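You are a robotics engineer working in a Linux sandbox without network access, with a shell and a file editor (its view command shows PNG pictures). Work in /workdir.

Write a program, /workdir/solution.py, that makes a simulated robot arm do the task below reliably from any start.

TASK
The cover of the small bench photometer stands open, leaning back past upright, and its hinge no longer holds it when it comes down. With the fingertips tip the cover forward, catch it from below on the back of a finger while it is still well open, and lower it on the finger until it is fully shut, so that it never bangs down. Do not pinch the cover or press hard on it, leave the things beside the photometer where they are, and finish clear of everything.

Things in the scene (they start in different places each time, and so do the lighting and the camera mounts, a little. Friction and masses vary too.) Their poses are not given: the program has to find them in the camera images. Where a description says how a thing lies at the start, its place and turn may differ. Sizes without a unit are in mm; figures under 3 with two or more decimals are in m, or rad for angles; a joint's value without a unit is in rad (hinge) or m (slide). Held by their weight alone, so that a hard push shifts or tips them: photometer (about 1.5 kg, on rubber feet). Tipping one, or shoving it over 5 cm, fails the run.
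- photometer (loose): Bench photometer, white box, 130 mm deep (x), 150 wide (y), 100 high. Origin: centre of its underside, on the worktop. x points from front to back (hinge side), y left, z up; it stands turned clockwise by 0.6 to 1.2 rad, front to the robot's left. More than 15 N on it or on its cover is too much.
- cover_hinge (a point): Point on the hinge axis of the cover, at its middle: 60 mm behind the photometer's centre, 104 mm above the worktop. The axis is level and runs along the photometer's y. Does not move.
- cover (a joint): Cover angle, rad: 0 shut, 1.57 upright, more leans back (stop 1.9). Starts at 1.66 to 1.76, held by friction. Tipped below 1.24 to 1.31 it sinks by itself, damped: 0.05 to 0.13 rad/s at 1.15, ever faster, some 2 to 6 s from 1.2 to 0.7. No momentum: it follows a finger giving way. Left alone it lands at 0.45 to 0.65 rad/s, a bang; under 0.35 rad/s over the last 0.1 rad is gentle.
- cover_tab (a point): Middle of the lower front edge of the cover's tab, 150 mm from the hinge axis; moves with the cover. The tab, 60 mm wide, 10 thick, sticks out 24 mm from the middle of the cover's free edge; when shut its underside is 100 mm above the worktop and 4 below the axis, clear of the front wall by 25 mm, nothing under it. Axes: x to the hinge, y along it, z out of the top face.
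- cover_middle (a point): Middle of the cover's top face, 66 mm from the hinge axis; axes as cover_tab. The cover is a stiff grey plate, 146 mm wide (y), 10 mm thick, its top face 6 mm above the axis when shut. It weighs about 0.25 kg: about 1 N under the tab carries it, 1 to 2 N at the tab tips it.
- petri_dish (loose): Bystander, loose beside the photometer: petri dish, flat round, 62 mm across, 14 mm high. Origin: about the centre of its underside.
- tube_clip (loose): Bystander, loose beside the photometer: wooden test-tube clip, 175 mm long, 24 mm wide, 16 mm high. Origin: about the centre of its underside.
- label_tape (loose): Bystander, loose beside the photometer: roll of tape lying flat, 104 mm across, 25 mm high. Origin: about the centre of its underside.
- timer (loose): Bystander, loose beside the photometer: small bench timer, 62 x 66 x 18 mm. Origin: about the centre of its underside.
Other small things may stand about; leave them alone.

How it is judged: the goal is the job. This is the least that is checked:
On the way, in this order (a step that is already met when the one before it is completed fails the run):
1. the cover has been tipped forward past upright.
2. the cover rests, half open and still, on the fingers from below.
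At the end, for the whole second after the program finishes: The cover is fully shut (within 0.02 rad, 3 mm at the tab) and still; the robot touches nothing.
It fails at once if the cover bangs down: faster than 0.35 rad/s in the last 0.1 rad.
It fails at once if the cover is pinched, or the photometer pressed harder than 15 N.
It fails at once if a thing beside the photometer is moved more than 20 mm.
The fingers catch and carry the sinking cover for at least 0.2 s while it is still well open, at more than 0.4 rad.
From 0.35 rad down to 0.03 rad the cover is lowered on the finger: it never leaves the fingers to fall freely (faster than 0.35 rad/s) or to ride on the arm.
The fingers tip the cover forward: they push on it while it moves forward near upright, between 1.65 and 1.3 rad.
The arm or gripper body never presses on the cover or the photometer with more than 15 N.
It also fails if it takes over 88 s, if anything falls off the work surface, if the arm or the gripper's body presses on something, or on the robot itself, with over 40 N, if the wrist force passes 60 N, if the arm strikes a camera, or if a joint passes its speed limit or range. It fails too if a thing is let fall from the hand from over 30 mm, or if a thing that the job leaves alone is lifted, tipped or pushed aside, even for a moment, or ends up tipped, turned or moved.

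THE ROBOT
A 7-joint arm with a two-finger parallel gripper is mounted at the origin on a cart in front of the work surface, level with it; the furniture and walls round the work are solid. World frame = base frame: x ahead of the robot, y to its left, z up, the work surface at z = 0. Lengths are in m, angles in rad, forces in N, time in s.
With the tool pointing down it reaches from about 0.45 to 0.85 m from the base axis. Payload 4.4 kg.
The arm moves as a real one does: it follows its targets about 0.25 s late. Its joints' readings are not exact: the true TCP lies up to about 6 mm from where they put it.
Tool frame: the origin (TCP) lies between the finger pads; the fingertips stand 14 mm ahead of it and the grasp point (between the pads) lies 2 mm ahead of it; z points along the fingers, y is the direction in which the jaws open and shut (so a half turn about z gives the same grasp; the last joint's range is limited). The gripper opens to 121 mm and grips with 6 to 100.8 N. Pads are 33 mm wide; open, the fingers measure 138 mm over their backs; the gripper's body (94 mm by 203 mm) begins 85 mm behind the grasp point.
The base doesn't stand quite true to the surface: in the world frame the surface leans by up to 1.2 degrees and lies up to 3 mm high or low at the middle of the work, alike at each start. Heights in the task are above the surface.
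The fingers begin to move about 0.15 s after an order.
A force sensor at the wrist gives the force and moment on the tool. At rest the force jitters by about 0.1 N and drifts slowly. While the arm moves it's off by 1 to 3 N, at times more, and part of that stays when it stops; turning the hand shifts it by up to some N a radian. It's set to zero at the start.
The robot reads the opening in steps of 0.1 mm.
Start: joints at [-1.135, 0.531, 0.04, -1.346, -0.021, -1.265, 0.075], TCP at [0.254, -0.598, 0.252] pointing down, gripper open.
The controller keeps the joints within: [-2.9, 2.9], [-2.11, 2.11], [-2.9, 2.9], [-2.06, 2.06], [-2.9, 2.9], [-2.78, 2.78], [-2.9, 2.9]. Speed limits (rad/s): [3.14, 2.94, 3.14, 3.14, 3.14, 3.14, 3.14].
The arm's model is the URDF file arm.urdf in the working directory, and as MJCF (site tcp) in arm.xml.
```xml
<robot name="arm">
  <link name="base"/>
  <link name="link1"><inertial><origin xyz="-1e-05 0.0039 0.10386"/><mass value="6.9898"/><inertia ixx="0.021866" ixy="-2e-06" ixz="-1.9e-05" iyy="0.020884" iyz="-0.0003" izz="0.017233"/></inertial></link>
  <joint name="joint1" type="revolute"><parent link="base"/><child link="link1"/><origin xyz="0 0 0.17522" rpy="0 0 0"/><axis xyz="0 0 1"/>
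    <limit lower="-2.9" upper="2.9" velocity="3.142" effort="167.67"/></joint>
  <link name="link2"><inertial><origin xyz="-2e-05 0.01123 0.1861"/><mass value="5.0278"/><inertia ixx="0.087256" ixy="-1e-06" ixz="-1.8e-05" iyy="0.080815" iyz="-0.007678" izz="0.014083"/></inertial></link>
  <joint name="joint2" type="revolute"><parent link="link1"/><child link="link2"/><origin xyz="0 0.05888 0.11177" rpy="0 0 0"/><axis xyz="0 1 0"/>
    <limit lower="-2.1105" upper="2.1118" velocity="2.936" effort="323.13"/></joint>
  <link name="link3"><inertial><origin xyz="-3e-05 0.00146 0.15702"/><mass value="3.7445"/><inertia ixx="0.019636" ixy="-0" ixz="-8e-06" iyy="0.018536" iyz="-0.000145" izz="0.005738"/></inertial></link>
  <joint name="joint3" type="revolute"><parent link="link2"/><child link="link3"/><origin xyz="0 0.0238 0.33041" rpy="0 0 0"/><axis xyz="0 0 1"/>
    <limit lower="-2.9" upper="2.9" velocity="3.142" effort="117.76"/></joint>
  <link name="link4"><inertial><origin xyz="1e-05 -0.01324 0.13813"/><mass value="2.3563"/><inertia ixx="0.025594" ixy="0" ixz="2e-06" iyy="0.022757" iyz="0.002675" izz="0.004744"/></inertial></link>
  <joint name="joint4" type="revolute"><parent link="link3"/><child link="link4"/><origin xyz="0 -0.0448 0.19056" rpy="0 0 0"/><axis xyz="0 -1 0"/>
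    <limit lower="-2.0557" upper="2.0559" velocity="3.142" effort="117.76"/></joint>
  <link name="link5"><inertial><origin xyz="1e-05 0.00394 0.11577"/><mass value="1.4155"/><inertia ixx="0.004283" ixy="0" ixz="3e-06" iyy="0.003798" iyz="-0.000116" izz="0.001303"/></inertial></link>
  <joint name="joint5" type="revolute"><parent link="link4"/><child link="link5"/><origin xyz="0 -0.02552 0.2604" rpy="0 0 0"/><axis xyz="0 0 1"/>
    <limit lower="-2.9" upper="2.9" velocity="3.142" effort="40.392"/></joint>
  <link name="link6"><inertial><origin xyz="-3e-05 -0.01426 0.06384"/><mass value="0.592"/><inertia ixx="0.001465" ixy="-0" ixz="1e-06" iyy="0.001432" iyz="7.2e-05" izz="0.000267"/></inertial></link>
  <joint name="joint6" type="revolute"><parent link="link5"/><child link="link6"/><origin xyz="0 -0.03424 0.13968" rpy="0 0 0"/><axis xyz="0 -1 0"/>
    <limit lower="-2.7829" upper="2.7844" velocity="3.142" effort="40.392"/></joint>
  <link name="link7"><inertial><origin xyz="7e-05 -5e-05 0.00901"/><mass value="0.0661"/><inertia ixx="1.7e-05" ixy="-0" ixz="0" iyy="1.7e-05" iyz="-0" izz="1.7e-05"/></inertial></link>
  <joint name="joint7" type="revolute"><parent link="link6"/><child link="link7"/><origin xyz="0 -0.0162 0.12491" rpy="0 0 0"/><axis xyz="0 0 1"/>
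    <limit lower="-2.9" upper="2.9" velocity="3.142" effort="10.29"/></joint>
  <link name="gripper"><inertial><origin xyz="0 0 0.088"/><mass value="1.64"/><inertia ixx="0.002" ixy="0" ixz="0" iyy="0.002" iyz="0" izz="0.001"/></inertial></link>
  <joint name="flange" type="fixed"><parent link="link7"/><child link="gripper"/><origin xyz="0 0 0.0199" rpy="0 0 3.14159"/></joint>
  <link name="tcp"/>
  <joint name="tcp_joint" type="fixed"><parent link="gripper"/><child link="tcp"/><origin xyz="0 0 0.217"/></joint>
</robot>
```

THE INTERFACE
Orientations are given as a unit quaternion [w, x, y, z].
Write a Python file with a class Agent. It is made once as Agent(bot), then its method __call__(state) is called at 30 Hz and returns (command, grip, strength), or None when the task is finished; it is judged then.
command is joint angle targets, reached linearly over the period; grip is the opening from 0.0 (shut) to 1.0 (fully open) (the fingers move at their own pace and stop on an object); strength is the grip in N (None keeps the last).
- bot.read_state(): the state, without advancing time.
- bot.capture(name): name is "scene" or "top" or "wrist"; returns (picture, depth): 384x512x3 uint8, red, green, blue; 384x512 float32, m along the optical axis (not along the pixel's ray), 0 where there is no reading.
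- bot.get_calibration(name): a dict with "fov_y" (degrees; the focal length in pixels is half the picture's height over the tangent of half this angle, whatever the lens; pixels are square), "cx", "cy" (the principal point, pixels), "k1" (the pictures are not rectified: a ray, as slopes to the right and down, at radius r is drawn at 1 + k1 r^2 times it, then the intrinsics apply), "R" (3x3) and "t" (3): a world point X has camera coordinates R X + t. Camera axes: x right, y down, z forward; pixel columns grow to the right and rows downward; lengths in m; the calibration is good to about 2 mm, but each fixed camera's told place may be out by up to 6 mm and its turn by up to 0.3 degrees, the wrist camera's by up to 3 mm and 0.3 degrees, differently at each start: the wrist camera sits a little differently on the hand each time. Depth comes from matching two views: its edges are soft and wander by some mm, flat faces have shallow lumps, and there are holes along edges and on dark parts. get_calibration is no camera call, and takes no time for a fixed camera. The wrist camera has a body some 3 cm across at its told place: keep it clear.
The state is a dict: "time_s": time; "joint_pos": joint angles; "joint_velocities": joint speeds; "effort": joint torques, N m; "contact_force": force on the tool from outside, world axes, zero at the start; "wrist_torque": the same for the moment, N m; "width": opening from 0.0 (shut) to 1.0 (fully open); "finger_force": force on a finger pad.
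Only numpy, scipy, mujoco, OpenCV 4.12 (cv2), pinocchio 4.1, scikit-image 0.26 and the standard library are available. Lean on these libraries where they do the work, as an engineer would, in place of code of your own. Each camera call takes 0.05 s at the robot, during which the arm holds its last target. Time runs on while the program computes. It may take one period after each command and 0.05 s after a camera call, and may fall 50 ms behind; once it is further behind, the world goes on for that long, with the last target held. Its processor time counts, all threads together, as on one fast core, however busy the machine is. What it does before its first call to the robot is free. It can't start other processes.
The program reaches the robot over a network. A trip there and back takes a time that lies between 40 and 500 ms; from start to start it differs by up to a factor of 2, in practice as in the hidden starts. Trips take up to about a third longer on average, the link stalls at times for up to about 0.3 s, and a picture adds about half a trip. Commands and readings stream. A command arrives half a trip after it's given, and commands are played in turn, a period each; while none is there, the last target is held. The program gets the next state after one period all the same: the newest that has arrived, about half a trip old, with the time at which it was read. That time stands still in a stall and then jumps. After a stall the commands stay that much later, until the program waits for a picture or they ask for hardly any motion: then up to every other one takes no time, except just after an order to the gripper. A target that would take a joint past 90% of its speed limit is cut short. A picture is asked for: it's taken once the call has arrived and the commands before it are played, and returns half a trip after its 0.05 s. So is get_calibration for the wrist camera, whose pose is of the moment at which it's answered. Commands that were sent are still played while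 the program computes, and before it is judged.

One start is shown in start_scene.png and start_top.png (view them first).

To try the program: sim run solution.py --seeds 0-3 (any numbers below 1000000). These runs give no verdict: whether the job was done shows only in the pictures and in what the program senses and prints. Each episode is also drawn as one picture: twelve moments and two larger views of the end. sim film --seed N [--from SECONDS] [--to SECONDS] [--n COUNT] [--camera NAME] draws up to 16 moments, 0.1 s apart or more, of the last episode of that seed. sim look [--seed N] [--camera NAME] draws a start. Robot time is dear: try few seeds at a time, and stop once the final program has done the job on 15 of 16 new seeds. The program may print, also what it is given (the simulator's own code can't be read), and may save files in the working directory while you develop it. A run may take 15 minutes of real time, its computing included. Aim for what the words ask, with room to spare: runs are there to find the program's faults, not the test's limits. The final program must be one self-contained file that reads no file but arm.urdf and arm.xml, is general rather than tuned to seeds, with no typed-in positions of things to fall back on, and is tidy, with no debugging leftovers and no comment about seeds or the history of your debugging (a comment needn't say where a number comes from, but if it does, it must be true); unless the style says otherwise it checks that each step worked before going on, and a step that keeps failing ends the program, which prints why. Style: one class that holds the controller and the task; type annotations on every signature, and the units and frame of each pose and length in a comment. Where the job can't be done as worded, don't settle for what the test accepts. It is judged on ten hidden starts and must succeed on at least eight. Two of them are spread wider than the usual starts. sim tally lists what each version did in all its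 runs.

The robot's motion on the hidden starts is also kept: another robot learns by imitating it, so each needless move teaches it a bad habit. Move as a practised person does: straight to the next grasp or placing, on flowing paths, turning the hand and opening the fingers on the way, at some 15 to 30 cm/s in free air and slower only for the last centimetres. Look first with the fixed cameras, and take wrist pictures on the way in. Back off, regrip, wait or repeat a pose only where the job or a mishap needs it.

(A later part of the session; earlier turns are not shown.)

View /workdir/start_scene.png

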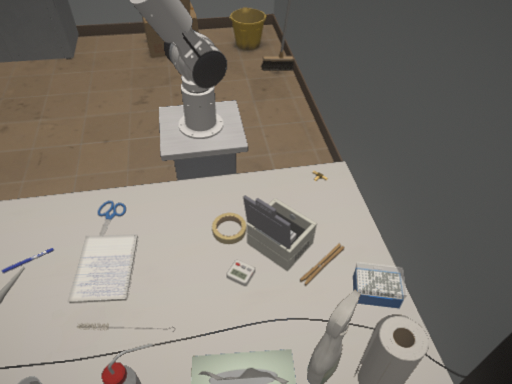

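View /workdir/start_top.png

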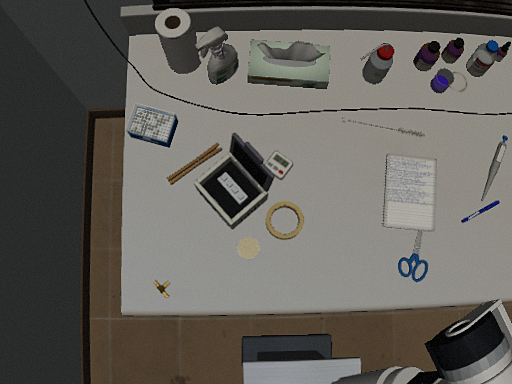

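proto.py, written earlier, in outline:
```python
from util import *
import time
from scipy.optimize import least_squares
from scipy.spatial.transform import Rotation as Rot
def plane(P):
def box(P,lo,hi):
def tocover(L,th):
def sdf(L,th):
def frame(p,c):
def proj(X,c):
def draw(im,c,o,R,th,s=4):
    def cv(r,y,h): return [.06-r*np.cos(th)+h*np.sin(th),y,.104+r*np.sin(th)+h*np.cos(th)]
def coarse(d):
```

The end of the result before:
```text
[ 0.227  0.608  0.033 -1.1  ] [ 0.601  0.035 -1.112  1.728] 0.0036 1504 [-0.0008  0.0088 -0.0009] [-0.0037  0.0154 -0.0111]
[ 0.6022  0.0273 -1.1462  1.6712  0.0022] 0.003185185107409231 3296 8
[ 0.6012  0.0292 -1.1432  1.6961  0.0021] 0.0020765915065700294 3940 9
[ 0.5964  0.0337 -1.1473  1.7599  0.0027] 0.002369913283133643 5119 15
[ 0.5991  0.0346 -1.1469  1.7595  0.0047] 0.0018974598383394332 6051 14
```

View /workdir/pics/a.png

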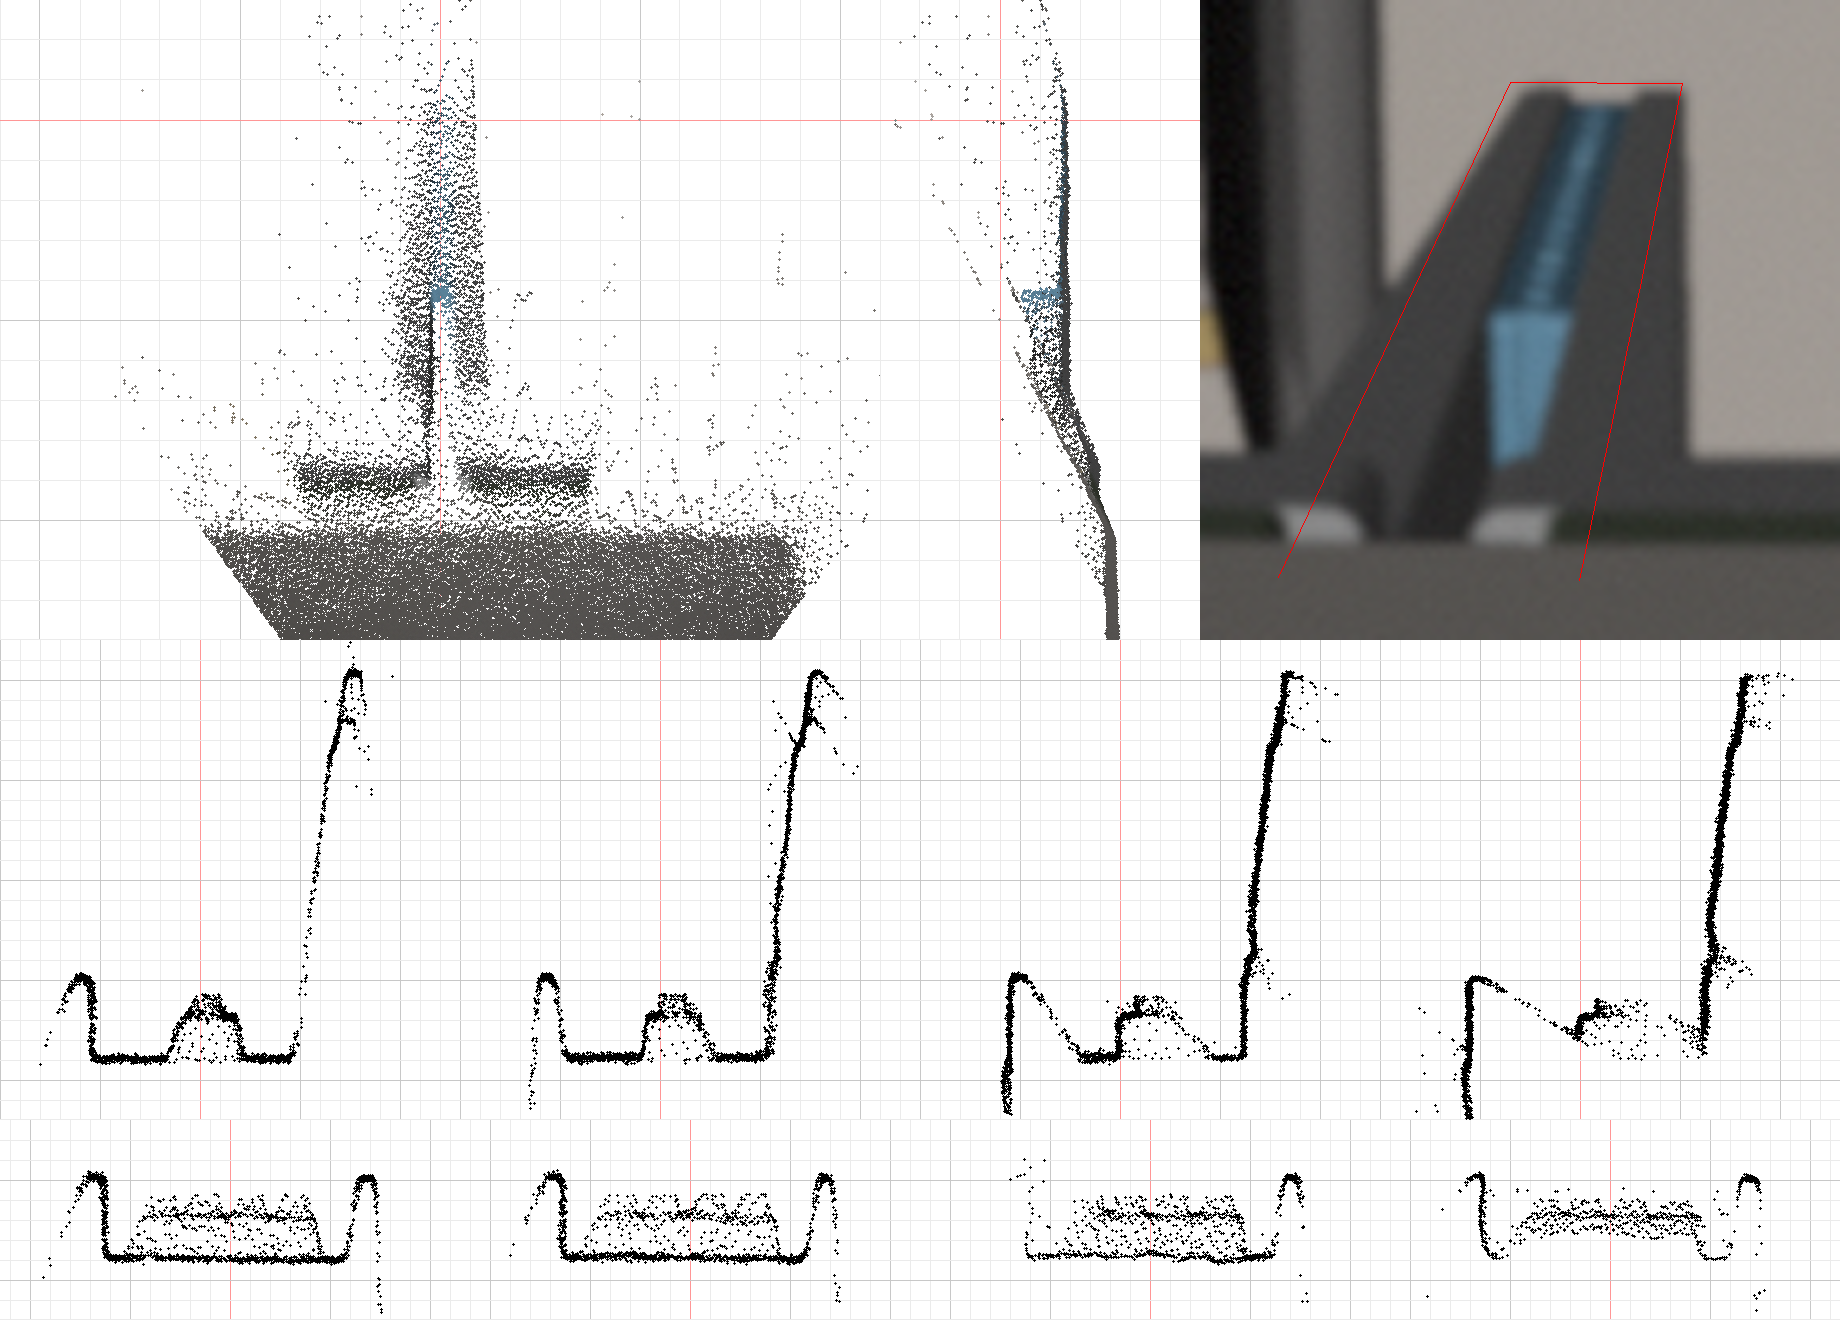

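```bash
cd /workdir; cat > solution.py <<'E'
"""Tip the photometer's cover forward, catch it on the back of a finger and lower it shut.

The jaws stay shut, so the two fingers act as one blade and cannot pinch the cover.

Units are m, rad, s and N. Frames:
  world  the robot's base frame.
  bench  the world frame levelled on the worktop, as measured in the latest picture.
  box    the photometer: origin under its centre, x front to back, y left, z up.
  cover  origin on the hinge axis; parallel to the box frame when the cover is shut.
  tool   origin at the TCP, z along the fingers, y across the jaws.
"""
import os
from collections.abc import Generator, Iterator
from typing import Any

import cv2
import mujoco
import numpy as np
from scipy.interpolate import CubicSpline, PchipInterpolator
from scipy.optimize import least_squares
from scipy.spatial.transform import Rotation

Array = np.ndarray
Pose = tuple[Array, Rotation]   # position (m) and orientation; single or stacked
View = tuple[Array, Array]      # depth points and the camera's place (m, bench frame)

PERIOD = 1 / 30                 # s
TRIES = 3                       # attempts at a step before giving up

# Photometer. A block is a pair of opposite corners (m).
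HINGE = np.array([0.060, 0.0, 0.104])                   # m, box frame
BODY_BLOCKS = [                                         # box frame: four walls, the well's floor
    ((-0.065, -0.075, 0.0), (-0.055, 0.075, 0.100)),
    ((0.055, -0.075, 0.0), (0.065, 0.075, 0.100)),
    ((-0.065, -0.075, 0.0), (0.065, -0.065, 0.100)),
    ((-0.065, 0.065, 0.0), (0.065, 0.075, 0.100)),
    ((-0.055, -0.065, 0.0), (0.055, 0.065, 0.060)),
]
COVER_BLOCKS = [                                        # cover frame: plate, tab
    ((-0.126, -0.073, -0.004), (0.0, 0.073, 0.006)),
    ((-0.150, -0.030, -0.004), (-0.120, 0.030, 0.006)),
]
COVER_TOP, COVER_UNDERSIDE = 0.006, -0.004              # m, z in the cover frame
OPEN_ANGLE = 1.71                                       # rad, first guess for the fit

# The shut fingers (m, tool frame).
TIP_AHEAD = 0.014
FINGER_HALF_WIDTH = 0.0165
FINGER_THICKNESS = 0.0085
GRIP_FORCE = 10.0               # N

# The fingertip's path: radii are from the hinge axis, pitches are below the horizontal.
TOUCH_RADIUS = 0.133            # m, 17 mm in from the end of the tab
CLEAR_RADIUS = 0.170            # m, passes over the end of the tab
STAND_OFF = 0.22                # rad behind the cover at which the push begins
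RELEASE_ANGLE = 1.15            # rad, the cover sinks by itself from here
CATCH_ANGLE = 0.75              # rad, half open
END_ANGLE = -0.09               # rad, past shut so that the finger leaves the tab
PUSH_PITCH, RELEASE_PITCH, CARRY_PITCH = 1.45, 1.15, 0.75   # rad
PUSH_RATE = 0.45                # rad/s of the cover
LOWER_RATES = (0.21, 0.13)      # rad/s of the cover, at the catch and at the end
TRAVEL_SPEED = 0.28             # m/s
WITHDRAWAL = 0.06               # m, back along the fingers
FORCE_LIMIT = 10.0              # N, change of the wrist force that stops a move
JOINT_MARGIN = 0.10             # rad, planned distance from the joint limits
MOVING_JOINTS = [0, 1, 3, 4, 5, 6]  # joint 3 is held, which keeps the elbow up


class Agent:
    """Perception, arm control and the task, which is a generator of joint targets."""

    def __init__(self, bot: Any) -> None:
        self.bot = bot
        folder = os.path.dirname(os.path.abspath(__file__))
        path = os.path.join(folder, "arm.xml")
        self.model = mujoco.MjModel.from_xml_path(path if os.path.exists(path) else "arm.xml")
        self.data = mujoco.MjData(self.model)
        self.faces = self._model_faces()
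        self.state: dict[str, Any] = bot.read_state()
        self.target: Array = np.array(self.state["joint_pos"])  # rad, last joint command
        self.wrist_lens: dict[str, Any] = {}
        self.wrist_mount: Pose = (np.zeros(3), Rotation.identity())  # camera, tool frame
        self.bench: Pose = (np.zeros(3), Rotation.identity())        # bench, world frame
        self.place = np.zeros(3)    # photometer x, y (m) and yaw (rad), bench frame
        self.angle = OPEN_ANGLE     # rad, cover angle as last seen
        self.swing = 0.0            # rad, turn of the hand about tool y, away from the base
        self.script = self._task()

    def __call__(self, state: dict[str, Any]) -> tuple[Array, float, float] | None:
        self.state = state
        try:
            return next(self.script), 0.0, GRIP_FORCE
        except StopIteration:
            return None
        except RuntimeError as failure:
            print(f"Stopped: {failure}")
            return None

    # ------------------------------------------------------------------ task

    def _task(self) -> Iterator[Array]:
        """The whole job; every step is checked in a picture before the next begins."""
        self._find_photometer()
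        self._choose_swing()
        yield from self._approach()
        self._look()
        for attempt in range(TRIES):
            if attempt:
                yield from self._return_behind_cover()
            yield from self._tip_and_get_under(RELEASE_ANGLE - 0.05 * attempt)
            if (yield from self._await_cover()):
                break
        else:
            raise RuntimeError(f"the cover does not sink; it stays at {self.angle:.2f} rad")
        yield from self._lower_and_withdraw()
        self._look()
        if self.angle > 0.04:
            raise RuntimeError(f"the cover is not shut; it stands at {self.angle:.2f} rad")
        print("The cover is shut.")

    def _choose_swing(self) -> None:
        """Take the least swing that keeps the joints in range; the elbow cannot fold far."""
        low, high = self.model.jnt_range.T
        for self.swing in np.arange(0.0, 0.95, 0.05):
            end = self._carry_pose(END_ANGLE)
            withdrawn = (end[0] - end[1].apply([0, 0, WITHDRAWAL]), end[1])
            joints, margin = self.target, np.inf
            for pose in (self._push_start(), self._carry_pose(CATCH_ANGLE),
                         self._carry_pose(CATCH_ANGLE / 2), end, withdrawn):
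                joints = self._solve(joints, pose)
                margin = min(margin, (joints - low).min(), (high - joints).min())
            if margin > JOINT_MARGIN:
                return
        raise RuntimeError("the front of the photometer is out of the arm's reach")

    def _approach(self) -> Iterator[Array]:
        """Sweep in one curve to just behind the tab, arriving from behind and above."""
        start, start_turn = self._forward(self.target)
        goal, goal_turn = self._push_start()
        bend = goal + self._box_pose(self.place)[1].apply([0.08, -0.08, 0.08])  # m, world frame
        u = np.linspace(0, 1, 200)[:, None]
        curve = (1 - u) ** 2 * start + 2 * u * (1 - u) * bend + u ** 2 * goal
        along = np.r_[0, np.cumsum(np.linalg.norm(np.diff(curve, axis=0), axis=1))]
        share = self._pace(along[-1] / TRAVEL_SPEED, 0.6)
        turn = (goal_turn * start_turn.inv()).as_rotvec()
        yield from self._follow((CubicSpline(along, curve)(share * along[-1]),
                                 Rotation.from_rotvec(np.outer(share, turn)) * start_turn))
        yield from self._settle()

    def _tip_and_get_under(self, release: float) -> Iterator[Array]:
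        """Draw the tab forward to `release` (rad), hop over its end and wait beneath it."""
        first = self._behind(self.angle) + STAND_OFF
        last = self._behind(release)
        catch = self._beneath(CATCH_ANGLE)
        lift = 0.2 + (first - last - 0.06) / PUSH_RATE      # s, when the finger starts to rise
        yield from self._follow_keys([
            (0.0, first, TOUCH_RADIUS, PUSH_PITCH),
            (0.4, first - 0.2 * PUSH_RATE, TOUCH_RADIUS, PUSH_PITCH - 0.03),
            (lift, last + 0.06, TOUCH_RADIUS, RELEASE_PITCH),
            (lift + 0.25, last - 0.03, CLEAR_RADIUS - 0.010, RELEASE_PITCH - 0.08),
            (lift + 0.50, last - 0.22, CLEAR_RADIUS, RELEASE_PITCH - 0.19),
            (lift + 0.80, catch + 0.10, CLEAR_RADIUS - 0.012, CARRY_PITCH + 0.08),
            (lift + 1.25, catch, TOUCH_RADIUS, CARRY_PITCH),
        ])
        yield from self._settle()

    def _await_cover(self) -> Generator[Array, None, bool]:
        """Watch until the cover is still: True if on the finger, False if it stuck above it."""
        self._look()
        for _ in range(20):
            before, seen = self.angle, self.bot.read_state()["time_s"]
            yield self.target
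            while self.state["time_s"] < seen + 0.2:
                yield self.target
            self._look()
            if self.angle < CATCH_ANGLE - 0.25:
                raise RuntimeError("the cover slipped past the finger")
            if abs(self.angle - before) < 0.01:
                if self.angle < CATCH_ANGLE + 0.15:
                    return True
                if self.angle > RELEASE_ANGLE + 0.04:
                    return False
        raise RuntimeError(f"the cover did not settle on the finger; it is at {self.angle:.2f} rad")

    def _return_behind_cover(self) -> Iterator[Array]:
        """Go back over the end of the tab for another push."""
        catch = self._beneath(CATCH_ANGLE)
        behind = self._behind(self.angle) + STAND_OFF
        yield from self._follow_keys([
            (0.0, catch, TOUCH_RADIUS, CARRY_PITCH),
            (0.5, catch + 0.10, CLEAR_RADIUS, CARRY_PITCH + 0.10),
            (1.4, behind - 0.05, CLEAR_RADIUS, PUSH_PITCH - 0.10),
            (1.9, behind, TOUCH_RADIUS, PUSH_PITCH),
        ])

    def _lower_and_withdraw(self) -> Iterator[Array]:
        """Carry the tab down its arc, slower than it would sink, then draw the fingers out."""
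        angles = [CATCH_ANGLE]
        while angles[-1] > END_ANGLE:
            rate = np.interp(angles[-1], (0.1, CATCH_ANGLE), LOWER_RATES[::-1])
            angles.append(angles[-1] - rate * min(1.0, len(angles) * PERIOD / 0.3) * PERIOD)
        out = self._pace(0.45, 0.35)
        slowing = np.clip(1 - np.arange(len(out)) * PERIOD / 0.3, 0, 1)
        run_on = angles[-1] - np.cumsum(slowing) * LOWER_RATES[1] * PERIOD
        places, turns = self._carry_pose(np.r_[angles, run_on])
        places[len(angles):] -= np.outer(out, turns[-1].apply([0, 0, WITHDRAWAL]))
        yield from self._follow((places, turns))
        yield from self._settle()

    # ------------------------------------------------------------ hand poses

    @staticmethod
    def _behind(angle: float) -> float:
        """Bearing (rad) of a fingertip that touches the top of a cover at `angle` (rad)."""
        return angle + (COVER_TOP + FINGER_THICKNESS) / TOUCH_RADIUS

    @staticmethod
    def _beneath(angle: float | Array) -> float | Array:
        """Bearing (rad) of a fingertip that lies flat under a cover at `angle` (rad)."""
        return angle + (COVER_UNDERSIDE - FINGER_THICKNESS) / TOUCH_RADIUS

    def _push_start(self) -> Pose:
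        """TCP pose (m, world frame) a little behind the tab of the open cover."""
        return self._hand_pose(self._behind(self.angle) + STAND_OFF, TOUCH_RADIUS, PUSH_PITCH)

    def _carry_pose(self, angle: float | Array) -> Pose:
        """TCP poses (m, world frame) that carry the cover at `angle` (rad).

        The hand keeps its attitude and moves with the tab's edge, which so does not slide.
        """
        place, turn = self._hand_pose(self._beneath(CATCH_ANGLE), TOUCH_RADIUS, CARRY_PITCH)
        tab = np.array([COVER_BLOCKS[1][0][0], 0.0, COVER_UNDERSIDE])   # m, cover frame
        shift = self._about_y(angle).apply(tab) - self._about_y(CATCH_ANGLE).apply(tab)
        return (place + self._box_pose(self.place)[1].apply(shift),
                self._about_y(np.zeros_like(angle)) * turn)

    def _hand_pose(self, bearing: float | Array, radius: float | Array,
                   pitch: float | Array) -> Pose:
        """TCP poses (m, world frame) with the fingertip's leading edge at the given place.

        `bearing` (rad, counted like the cover angle) and `radius` (m) are about the hinge.
        Whatever the swing, the backs of the fingers stay parallel to the hinge axis.
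        """
        level = Rotation.from_matrix([[0, 0, 1], [1, 0, 0], [0, 1, 0]])  # tool z along box x
        slope = self._about_y(pitch) * level
        turn = slope * self._about_y(-self.swing)
        tip = HINGE + self._about_y(bearing).apply(np.multiply.outer(radius, [-1, 0, 0]))
        corner = FINGER_HALF_WIDTH * np.sin(self.swing)     # m by which one corner leads
        tcp = tip - slope.apply([0.7 * corner, 0, corner]) - turn.apply([0, 0, TIP_AHEAD])
        origin, box_turn = self._box_pose(self.place)
        return origin + box_turn.apply(tcp), box_turn * turn

    def _box_pose(self, place: Array) -> Pose:
        """The box frame (m, world frame) for a place x, y (m), yaw (rad) in the bench frame."""
        origin, turn = self.bench
        return (origin + turn.apply([place[0], place[1], 0.0]),
                turn * Rotation.from_euler("z", place[2]))

    @staticmethod
    def _about_y(angle: float | Array) -> Rotation:
        """Turns by `angle` (rad) about y."""
        return Rotation.from_rotvec(np.multiply.outer(angle, [0.0, 1.0, 0.0]))

    # ----------------------------------------------------------- arm control

    def _forward(self, joints: Array) -> Pose:
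        """TCP pose (m, world frame) at the joint angles (rad)."""
        self.data.qpos[:] = joints
        mujoco.mj_kinematics(self.model, self.data)
        tcp = self.data.site("tcp")
        return tcp.xpos.copy(), Rotation.from_matrix(tcp.xmat.reshape(3, 3))

    def _solve(self, joints: Array, pose: Pose) -> Array:
        """Joint angles (rad) near `joints` that put the TCP at `pose` (m, world frame)."""
        joints = joints.copy()
        jacobian = np.zeros((6, self.model.nv))
        for _ in range(40):
            place, turn = self._forward(joints)
            error = np.r_[pose[0] - place, (pose[1] * turn.inv()).as_rotvec()]
            if np.abs(error).max() < 1e-5:
                return joints
            mujoco.mj_comPos(self.model, self.data)
            mujoco.mj_jacSite(self.model, self.data, jacobian[:3], jacobian[3:],
                              self.model.site("tcp").id)
            step = np.linalg.lstsq(jacobian[:, MOVING_JOINTS], error, rcond=1e-4)[0]
            joints[MOVING_JOINTS] += step * min(1.0, 0.3 / np.abs(step).max())
        raise RuntimeError("the arm cannot reach a pose that the job needs")

    @staticmethod
    def _pace(cruise_time: float, ramp: float) -> Array:
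        """Share of a path done at each period, with smooth ramps of `ramp` (s) at both ends."""
        speed = np.convolve(np.ones(max(1, round(cruise_time / PERIOD))),
                            np.hanning(round(ramp / PERIOD) + 2)[1:-1])
        return np.cumsum(speed) / speed.sum()

    def _follow_keys(self, keys: list[tuple[float, float, float, float]]) -> Iterator[Array]:
        """Move from rest to rest through (time s, bearing rad, radius m, pitch rad) keys."""
        table = np.array([keys[0], *keys, keys[-1]])
        table[0, 0] -= 1.0
        table[-1, 0] += 1.0
        times = np.arange(0.0, keys[-1][0] + PERIOD, PERIOD)
        path = PchipInterpolator(table[:, 0], table[:, 1:])(times)
        yield from self._follow(self._hand_pose(*path.T))

    def _follow(self, path: Pose) -> Iterator[Array]:
        """Play TCP poses (m, world frame), one a period, and give way to a hard contact.

        A gap between the last command and the path, left by a new picture, fades in 1 s.
        """
        places, turns = path
        place, turn = self._forward(self.target)
        fade = (1 + np.cos(np.pi * np.minimum(np.arange(len(places)) * PERIOD, 1.0))) / 2
        places = places + np.outer(fade, place - places[0])
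        turns = Rotation.from_rotvec(np.outer(fade, (turn * turns[0].inv()).as_rotvec())) * turns
        rest_force = np.array(self.state["contact_force"])
        played, pressed = [], 0
        for index, place in enumerate(places):
            force = np.linalg.norm(self.state["contact_force"] - rest_force)
            pressed = pressed + 1 if force > FORCE_LIMIT else 0
            if pressed >= 3:
                yield from played[:-31:-1]
                raise RuntimeError(f"the hand met something unexpected ({force:.0f} N)")
            self.target = self._solve(self.target, (place, turns[index]))
            played.append(self.target)
            yield self.target

    def _settle(self) -> Iterator[Array]:
        """Let the arm, which lags its targets, arrive before a picture is taken."""
        for _ in range(8):
            yield self.target

    # ------------------------------------------------------------ perception

    def _find_photometer(self) -> None:
        """Locate the photometer with the two fixed cameras and note the wrist camera's mount."""
        self.wrist_lens = self.bot.get_calibration("wrist")
        tcp, tool = self._forward(self.target)
        eye, turn = self._camera_pose(self.wrist_lens)
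        self.wrist_mount = (tool.inv().apply(eye - tcp), tool.inv() * turn)
        for _ in range(TRIES):
            views = []
            for name in ("scene", "top"):
                lens = self.bot.get_calibration(name)
                eye, turn = self._camera_pose(lens)
                points = eye + turn.apply(self._unproject(self.bot.capture(name)[1], lens))
                views.append(self._level(points, eye))
            place = self._match_outline(np.vstack([points for points, _ in views]))
            self.place, self.angle, share = self._fit(views, place, OPEN_ANGLE, 0.006)
            if share > 0.5 and 1.45 < self.angle < 2.0:
                return
        raise RuntimeError("no photometer with an open cover is seen on the worktop")

    def _look(self) -> None:
        """Measure the photometer's place and the cover angle with the wrist camera, at rest."""
        for _ in range(TRIES):
            depth = self.bot.capture("wrist")[1]
            tcp, tool = self._forward(self.bot.read_state()["joint_pos"])
            eye, turn = self.wrist_mount
            points = eye + turn.apply(self._unproject(depth, self.wrist_lens))  # m, tool frame
            fingers = (np.abs(points) < [0.022, 0.016, np.inf]).all(axis=1) & (points[:, 2] < 0.02)
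            points = points[~fingers & (points[:, 2] > -0.06)]
            view = self._level(tcp + tool.apply(points), tcp + tool.apply(eye))
            place, angle, share = self._fit([view], self.place, self._rough_angle(view[0]), 0.002)
            if share > 0.5 and (np.abs(place - self.place) < [0.03, 0.03, 0.2]).all():
                self.place, self.angle = place, angle
                return
        raise RuntimeError("the wrist camera does not see the photometer where it was")

    @staticmethod
    def _camera_pose(lens: dict[str, Any]) -> Pose:
        """A camera's pose (m, world frame) from its calibration."""
        turn = Rotation.from_matrix(lens["R"]).inv()
        return -turn.apply(lens["t"]), turn

    @staticmethod
    def _unproject(depth: Array, lens: dict[str, Any]) -> Array:
        """Every other pixel of a depth picture (m) as points (m, camera frame)."""
        rows, columns = 2 * np.array(np.nonzero(depth[::2, ::2] > 0))
        focal = depth.shape[0] / 2 / np.tan(np.radians(lens["fov_y"]) / 2)
        matrix = np.array([[focal, 0, lens["cx"]], [0, focal, lens["cy"]], [0, 0, 1]])
        slopes = cv2.undistortPoints(np.c_[columns, rows].astype(float)[:, None], matrix,
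                                     np.array([lens["k1"], 0, 0, 0]))[:, 0]
        return np.c_[slopes, np.ones(len(slopes))] * depth[rows, columns, None]

    def _level(self, points: Array, eye: Array) -> View:
        """Set the bench frame from points (m, world frame) and express them and `eye` in it."""
        reach = np.linalg.norm(points[:, :2], axis=1)
        points = points[(points[:, 0] > 0.25) & (reach < 0.95)]
        low = points[np.abs(points[:, 2]) < 0.03][::3]
        if len(low) < 100:
            raise RuntimeError("the worktop is not in view")
        terms = np.c_[low[:, :2], np.ones(len(low))]
        flat = np.ones(len(low), bool)
        for _ in range(5):
            plane = np.linalg.lstsq(terms[flat], low[flat, 2], rcond=None)[0]
            gap = np.abs(terms @ plane - low[:, 2])
            flat = gap <= 3 * np.median(gap)
        origin = np.array([0.0, 0.0, plane[2]])
        turn = Rotation.from_rotvec([plane[1], -plane[0], 0.0])
        self.bench = (origin, turn)
        return turn.inv().apply(points - origin), turn.inv().apply(eye - origin)

    @staticmethod
    def _match_outline(points: Array) -> Array:
        """Rough x, y (m) and yaw (rad) of the open photometer among points (m, bench frame)."""
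        cell, half = 0.005, 24                  # m; cells from a template's centre to its side
        corner = np.array([0.1, -1.0])          # m, bench frame, of the height map
        points = points[(points[:, 2] > 0.045) & (points[:, 2] < 0.3)]
        heights = np.zeros((200, 400), np.float32)
        np.maximum.at(heights, tuple(((points[:, :2] - corner) / cell).astype(int).T), points[:, 2])
        heights = cv2.morphologyEx(heights, cv2.MORPH_CLOSE, np.ones((3, 3), np.uint8))
        grid = np.moveaxis(np.mgrid[-half:half + 1, -half:half + 1], 0, -1) * cell
        matches = []
        for yaw in np.arange(-1.8, 0.05, 0.1):
            x, y = grid @ [np.cos(yaw), np.sin(yaw)], grid @ [-np.sin(yaw), np.cos(yaw)]
            inside = (np.abs(y) < 0.075) & (x > -0.065) & (x < 0.09)
            template = (inside * np.where(x > HINGE[0], 0.22, 0.095)).astype(np.float32)
            misfit = cv2.matchTemplate(heights, template, cv2.TM_SQDIFF) / (template ** 2).sum()
            best = np.unravel_index(misfit.argmin(), misfit.shape)
            matches.append((misfit[best], *(corner + (np.array(best) + half + 0.5) * cell), yaw))
        return np.array(min(matches)[1:])

    @staticmethod
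    def _in_box(points: Array, place: Array) -> Array:
        """Points (m, bench frame) in the box frame of a photometer at x, y (m), yaw (rad)."""
        return (points - [place[0], place[1], 0.0]) @ Rotation.from_euler("z", place[2]).as_matrix()

    def _rough_angle(self, points: Array) -> float:
        """Cover angle (rad) from those points (m, bench frame) that only its free end can give."""
        x, y, z = (self._in_box(points, self.place) - HINGE).T
        radius = np.hypot(x, z)
        end = (radius > 0.10) & (radius < 0.16) & (np.abs(y) < 0.07) & (z > -0.01)
        raised = end & (z > 0.02)
        if raised.sum() < 40:
            return 0.0
        return float(np.median(np.arctan2(z[raised], -x[raised])))

    @staticmethod
    def _model_faces() -> tuple[Array, Array, Array, Array]:
        """The blocks' faces: corners (m, own frame), outward normal, and if on the cover."""
        faces = []
        for on_cover, blocks in ((0, BODY_BLOCKS), (1, COVER_BLOCKS)):
            for block in blocks:
                for axis in range(3):
                    for side in (0, 1):
                        low, high = np.array(block)
                        low[axis] = high[axis] = block[side][axis]
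                        faces.append((low, high, np.eye(3)[axis] * (2 * side - 1), on_cover))
        return tuple(np.array(column) for column in zip(*faces))

    def _fit(self, views: list[View], place: Array, angle: float,
             noise: float) -> tuple[Array, float, float]:
        """Fit the model's faces that are turned to each camera to its points, good to `noise` (m).

        Returns the place x, y (m), yaw (rad) in the bench frame, the cover angle (rad) and
        the share of the nearby points that lie on the model.
        """
        low, high, normal, on_cover = self.faces

        def in_parts(points: Array, guess: Array) -> Array:
            """Points (m, bench frame) in the box frame [0] and in the cover frame [1]."""
            local = self._in_box(points, guess)
            return np.array([local, (local - HINGE) @ self._about_y(guess[3]).as_matrix()])

        def gaps(guess: Array, points: Array, face: Array) -> Array:
            """Distance (m) of each point from the plane of its face."""
            local = in_parts(points, guess)[on_cover[face], np.arange(len(points))]
            return ((local - low[face]) * normal[face]).sum(axis=1)

        guess = np.r_[place, angle]
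        clouds = []
        for points, eye in views:
            x, y, z = self._in_box(points, place).T
            points = points[(x > -0.11) & (x < 0.13) & (np.abs(y) < 0.1) & (z > 0.04) & (z < 0.28)]
            if len(points) < 100:
                return place, angle, 0.0
            clouds.append((points[::len(points) // 1200 + 1], eye))
        points = np.vstack([cloud for cloud, _ in clouds])
        for gate in (0.020, 0.012, 0.008, 0.005, 0.004):    # m
            distances = []
            for cloud, eye in clouds:
                sight = in_parts(eye[None], guess)[on_cover, 0] - low
                turned_away = (sight * normal).sum(axis=1) <= 0
                local = in_parts(cloud, guess)[on_cover]
                off = local - np.clip(local, low[:, None], high[:, None])
                distances.append(np.linalg.norm(off, axis=2) + turned_away[:, None])
            distance = np.hstack(distances)
            near = distance.min(axis=0) < max(gate, 2 * noise)
            if near.sum() < 50:
                return place, angle, 0.0
            guess = least_squares(gaps, guess, args=(points[near], distance.argmin(axis=0)[near]),
                                  loss="soft_l1", f_scale=noise / 2, x_scale=[1, 1, 10, 10],
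                                  max_nfev=4).x
        return guess[:3], float(guess[3]), float(near.mean())
E
cat > offline.py <<'E'
from proto import *
import solution, time
class Bot:
    def __init__(s,d): s.d=d; s.k=None
    def read_state(s): return dict(joint_pos=np.array([-1.13472064,0.53119603,0.04041513,-1.34581987,-0.0212695,-1.26508306,0.07544838]),time_s=0) if s.k is None else s.d['w'][s.k][3]
    def get_calibration(s,n): return G['wrist'][2] if n=='wrist' else s.d[n][2]
    def capture(s,n): return s.d['w'][s.k][:2] if n=='wrist' else s.d[n][:2]
G=pickle.load(open(sorted(glob.glob('data/g*.pkl'))[0],'rb'))
class A(solution.Agent):
    def _fit(s,*a):
        r=super()._fit(*a);print('   ',np.round(a[1],3),round(a[2],3),'->',r[0].round(4),round(r[1],3),round(r[2],2));return r
if __name__=='__main__':
  rows=[]
  for f in sorted(glob.glob('data/[gw]*.pkl')):
    d=pickle.load(open(f,'rb'));b=Bot(d);a=A(b);t=time.process_time();a._find_photometer();t1=time.process_time();a._choose_swing();print(f,a.swing,t1-t,time.process_time()-t1);r=[]
    for b.k in range(len(d.get('w',[]))):
        t=time.process_time()
        try:a._look()
        except RuntimeError as e:print(e)
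        print('      t',time.process_time()-t)
        o,R=a._box_pose(a.place);r.append(draw(d['w'][b.k][0],d['w'][b.k][2],o,R.as_matrix(),a.angle,2)[180:600,:] )
    if r:rows.append(np.vstack(r))
  cv2.imwrite('pics/a.png',np.hstack(rows[1:]))
E
OMP_NUM_THREADS=1 python offline.py
```

View /workdir/pics/a.png

```text
    [ 0.572  0.143 -0.6  ] 1.71 -> [ 0.5746  0.1437 -0.6583] 1.723 0.82
data/g0_31830.pkl 0.30000000000000004 0.24634650199999975 0.1612701900000002
    [ 0.608  0.107 -1.2  ] 1.71 -> [ 0.6073  0.1009 -1.141 ] 1.676 0.82
data/g1_31858.pkl 0.0 0.27341685300000007 0.020362718999999974
    [ 0.612  0.038 -1.2  ] 1.71 -> [ 0.6107  0.0334 -1.1221] 1.697 0.82
data/g2_34020.pkl 0.0 0.25659263500000007 0.01917164799999993
    [ 0.518  0.133 -0.8  ] 1.71 -> [ 0.5202  0.1236 -0.8522] 1.655 0.86
data/g3_34527.pkl 0.25 0.26184224400000033 0.11117362900000005
    [ 0.508  0.113 -1.2  ] 1.71 -> [ 0.5056  0.1124 -1.1701] 1.695 0.83
data/g4_44604.pkl 0.0 0.2598923929999999 0.019214398000000354
    [ 0.518  0.268 -1.   ] 1.71 -> [ 0.5209  0.2617 -0.9901] 1.704 0.86
data/g5_48310.pkl 0.0 0.26940426100000003 0.022784838999999835
    [ 0.572  0.143 -0.6  ] 1.71 -> [ 0.5746  0.1437 -0.6583] 1.723 0.82
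data/w0.572_0.140.pkl 0.30000000000000004 0.28718683899999986 0.15985919999999965
    [ 0.575  0.144 -0.658] 1.673 -> [ 0.5629  0.1361 -0.6318] 1.719 0.79
      t 0.1474486070000003
    [ 0.563  0.136 -0.632] 1.712 -> [ 0.5612  0.1358 -0.6229] 1.744 0.83
      t 0.14677445500000008
    [ 0.561  0.136 -0.623] 1.754 -> [ 0.5627  0.131  -0.6462] 1.74 0.9
      t 0.14629848499999998
    [ 0.563  0.131 -0.646] 1.736 -> [ 0.5656  0.1312 -0.6444] 1.743 0.91
      t 0.16932800500000056
    [ 0.612  0.038 -1.2  ] 1.71 -> [ 0.6107  0.0334 -1.1221] 1.697 0.82
data/w0.601_0.035.pkl 0.0 0.24373051999999973 0.01732036800000003
    [ 0.611  0.033 -1.122] 1.685 -> [ 0.6032  0.0275 -1.1464] 1.675 0.77
      t 0.1297727480000006
    [ 0.603  0.028 -1.146] 1.661 -> [ 0.6017  0.0297 -1.146 ] 1.707 0.8
      t 0.1370213800000002
    [ 0.602  0.03  -1.146] 1.693 -> [ 0.6036  0.0276 -1.1435] 1.695 0.86
      t 0.12883644900000046
    [ 0.604  0.028 -1.143] 1.675 -> [ 0.6029  0.0263 -1.144 ] 1.687 0.86
      t 0.12581608799999966
    [ 0.608  0.107 -1.2  ] 1.71 -> [ 0.6073  0.1009 -1.141 ] 1.676 0.82
data/w0.604_0.095.pkl 0.0 0.2939507819999996 0.021042480000000197
    [ 0.607  0.101 -1.141] 1.677 -> [ 0.6016  0.0934 -1.1877] 1.641 0.75
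      t 0.13046459900000063
    [ 0.602  0.093 -1.188] 1.616 -> [ 0.5994  0.0977 -1.1869] 1.677 0.8
      t 0.14177553200000048
    [ 0.599  0.098 -1.187] 1.66 -> [ 0.6021  0.096  -1.1861] 1.663 0.85
      t 0.13801393899999947
    [ 0.602  0.096 -1.186] 1.64 -> [ 0.603   0.0955 -1.1895] 1.656 0.85
      t 0.1448284949999996
```

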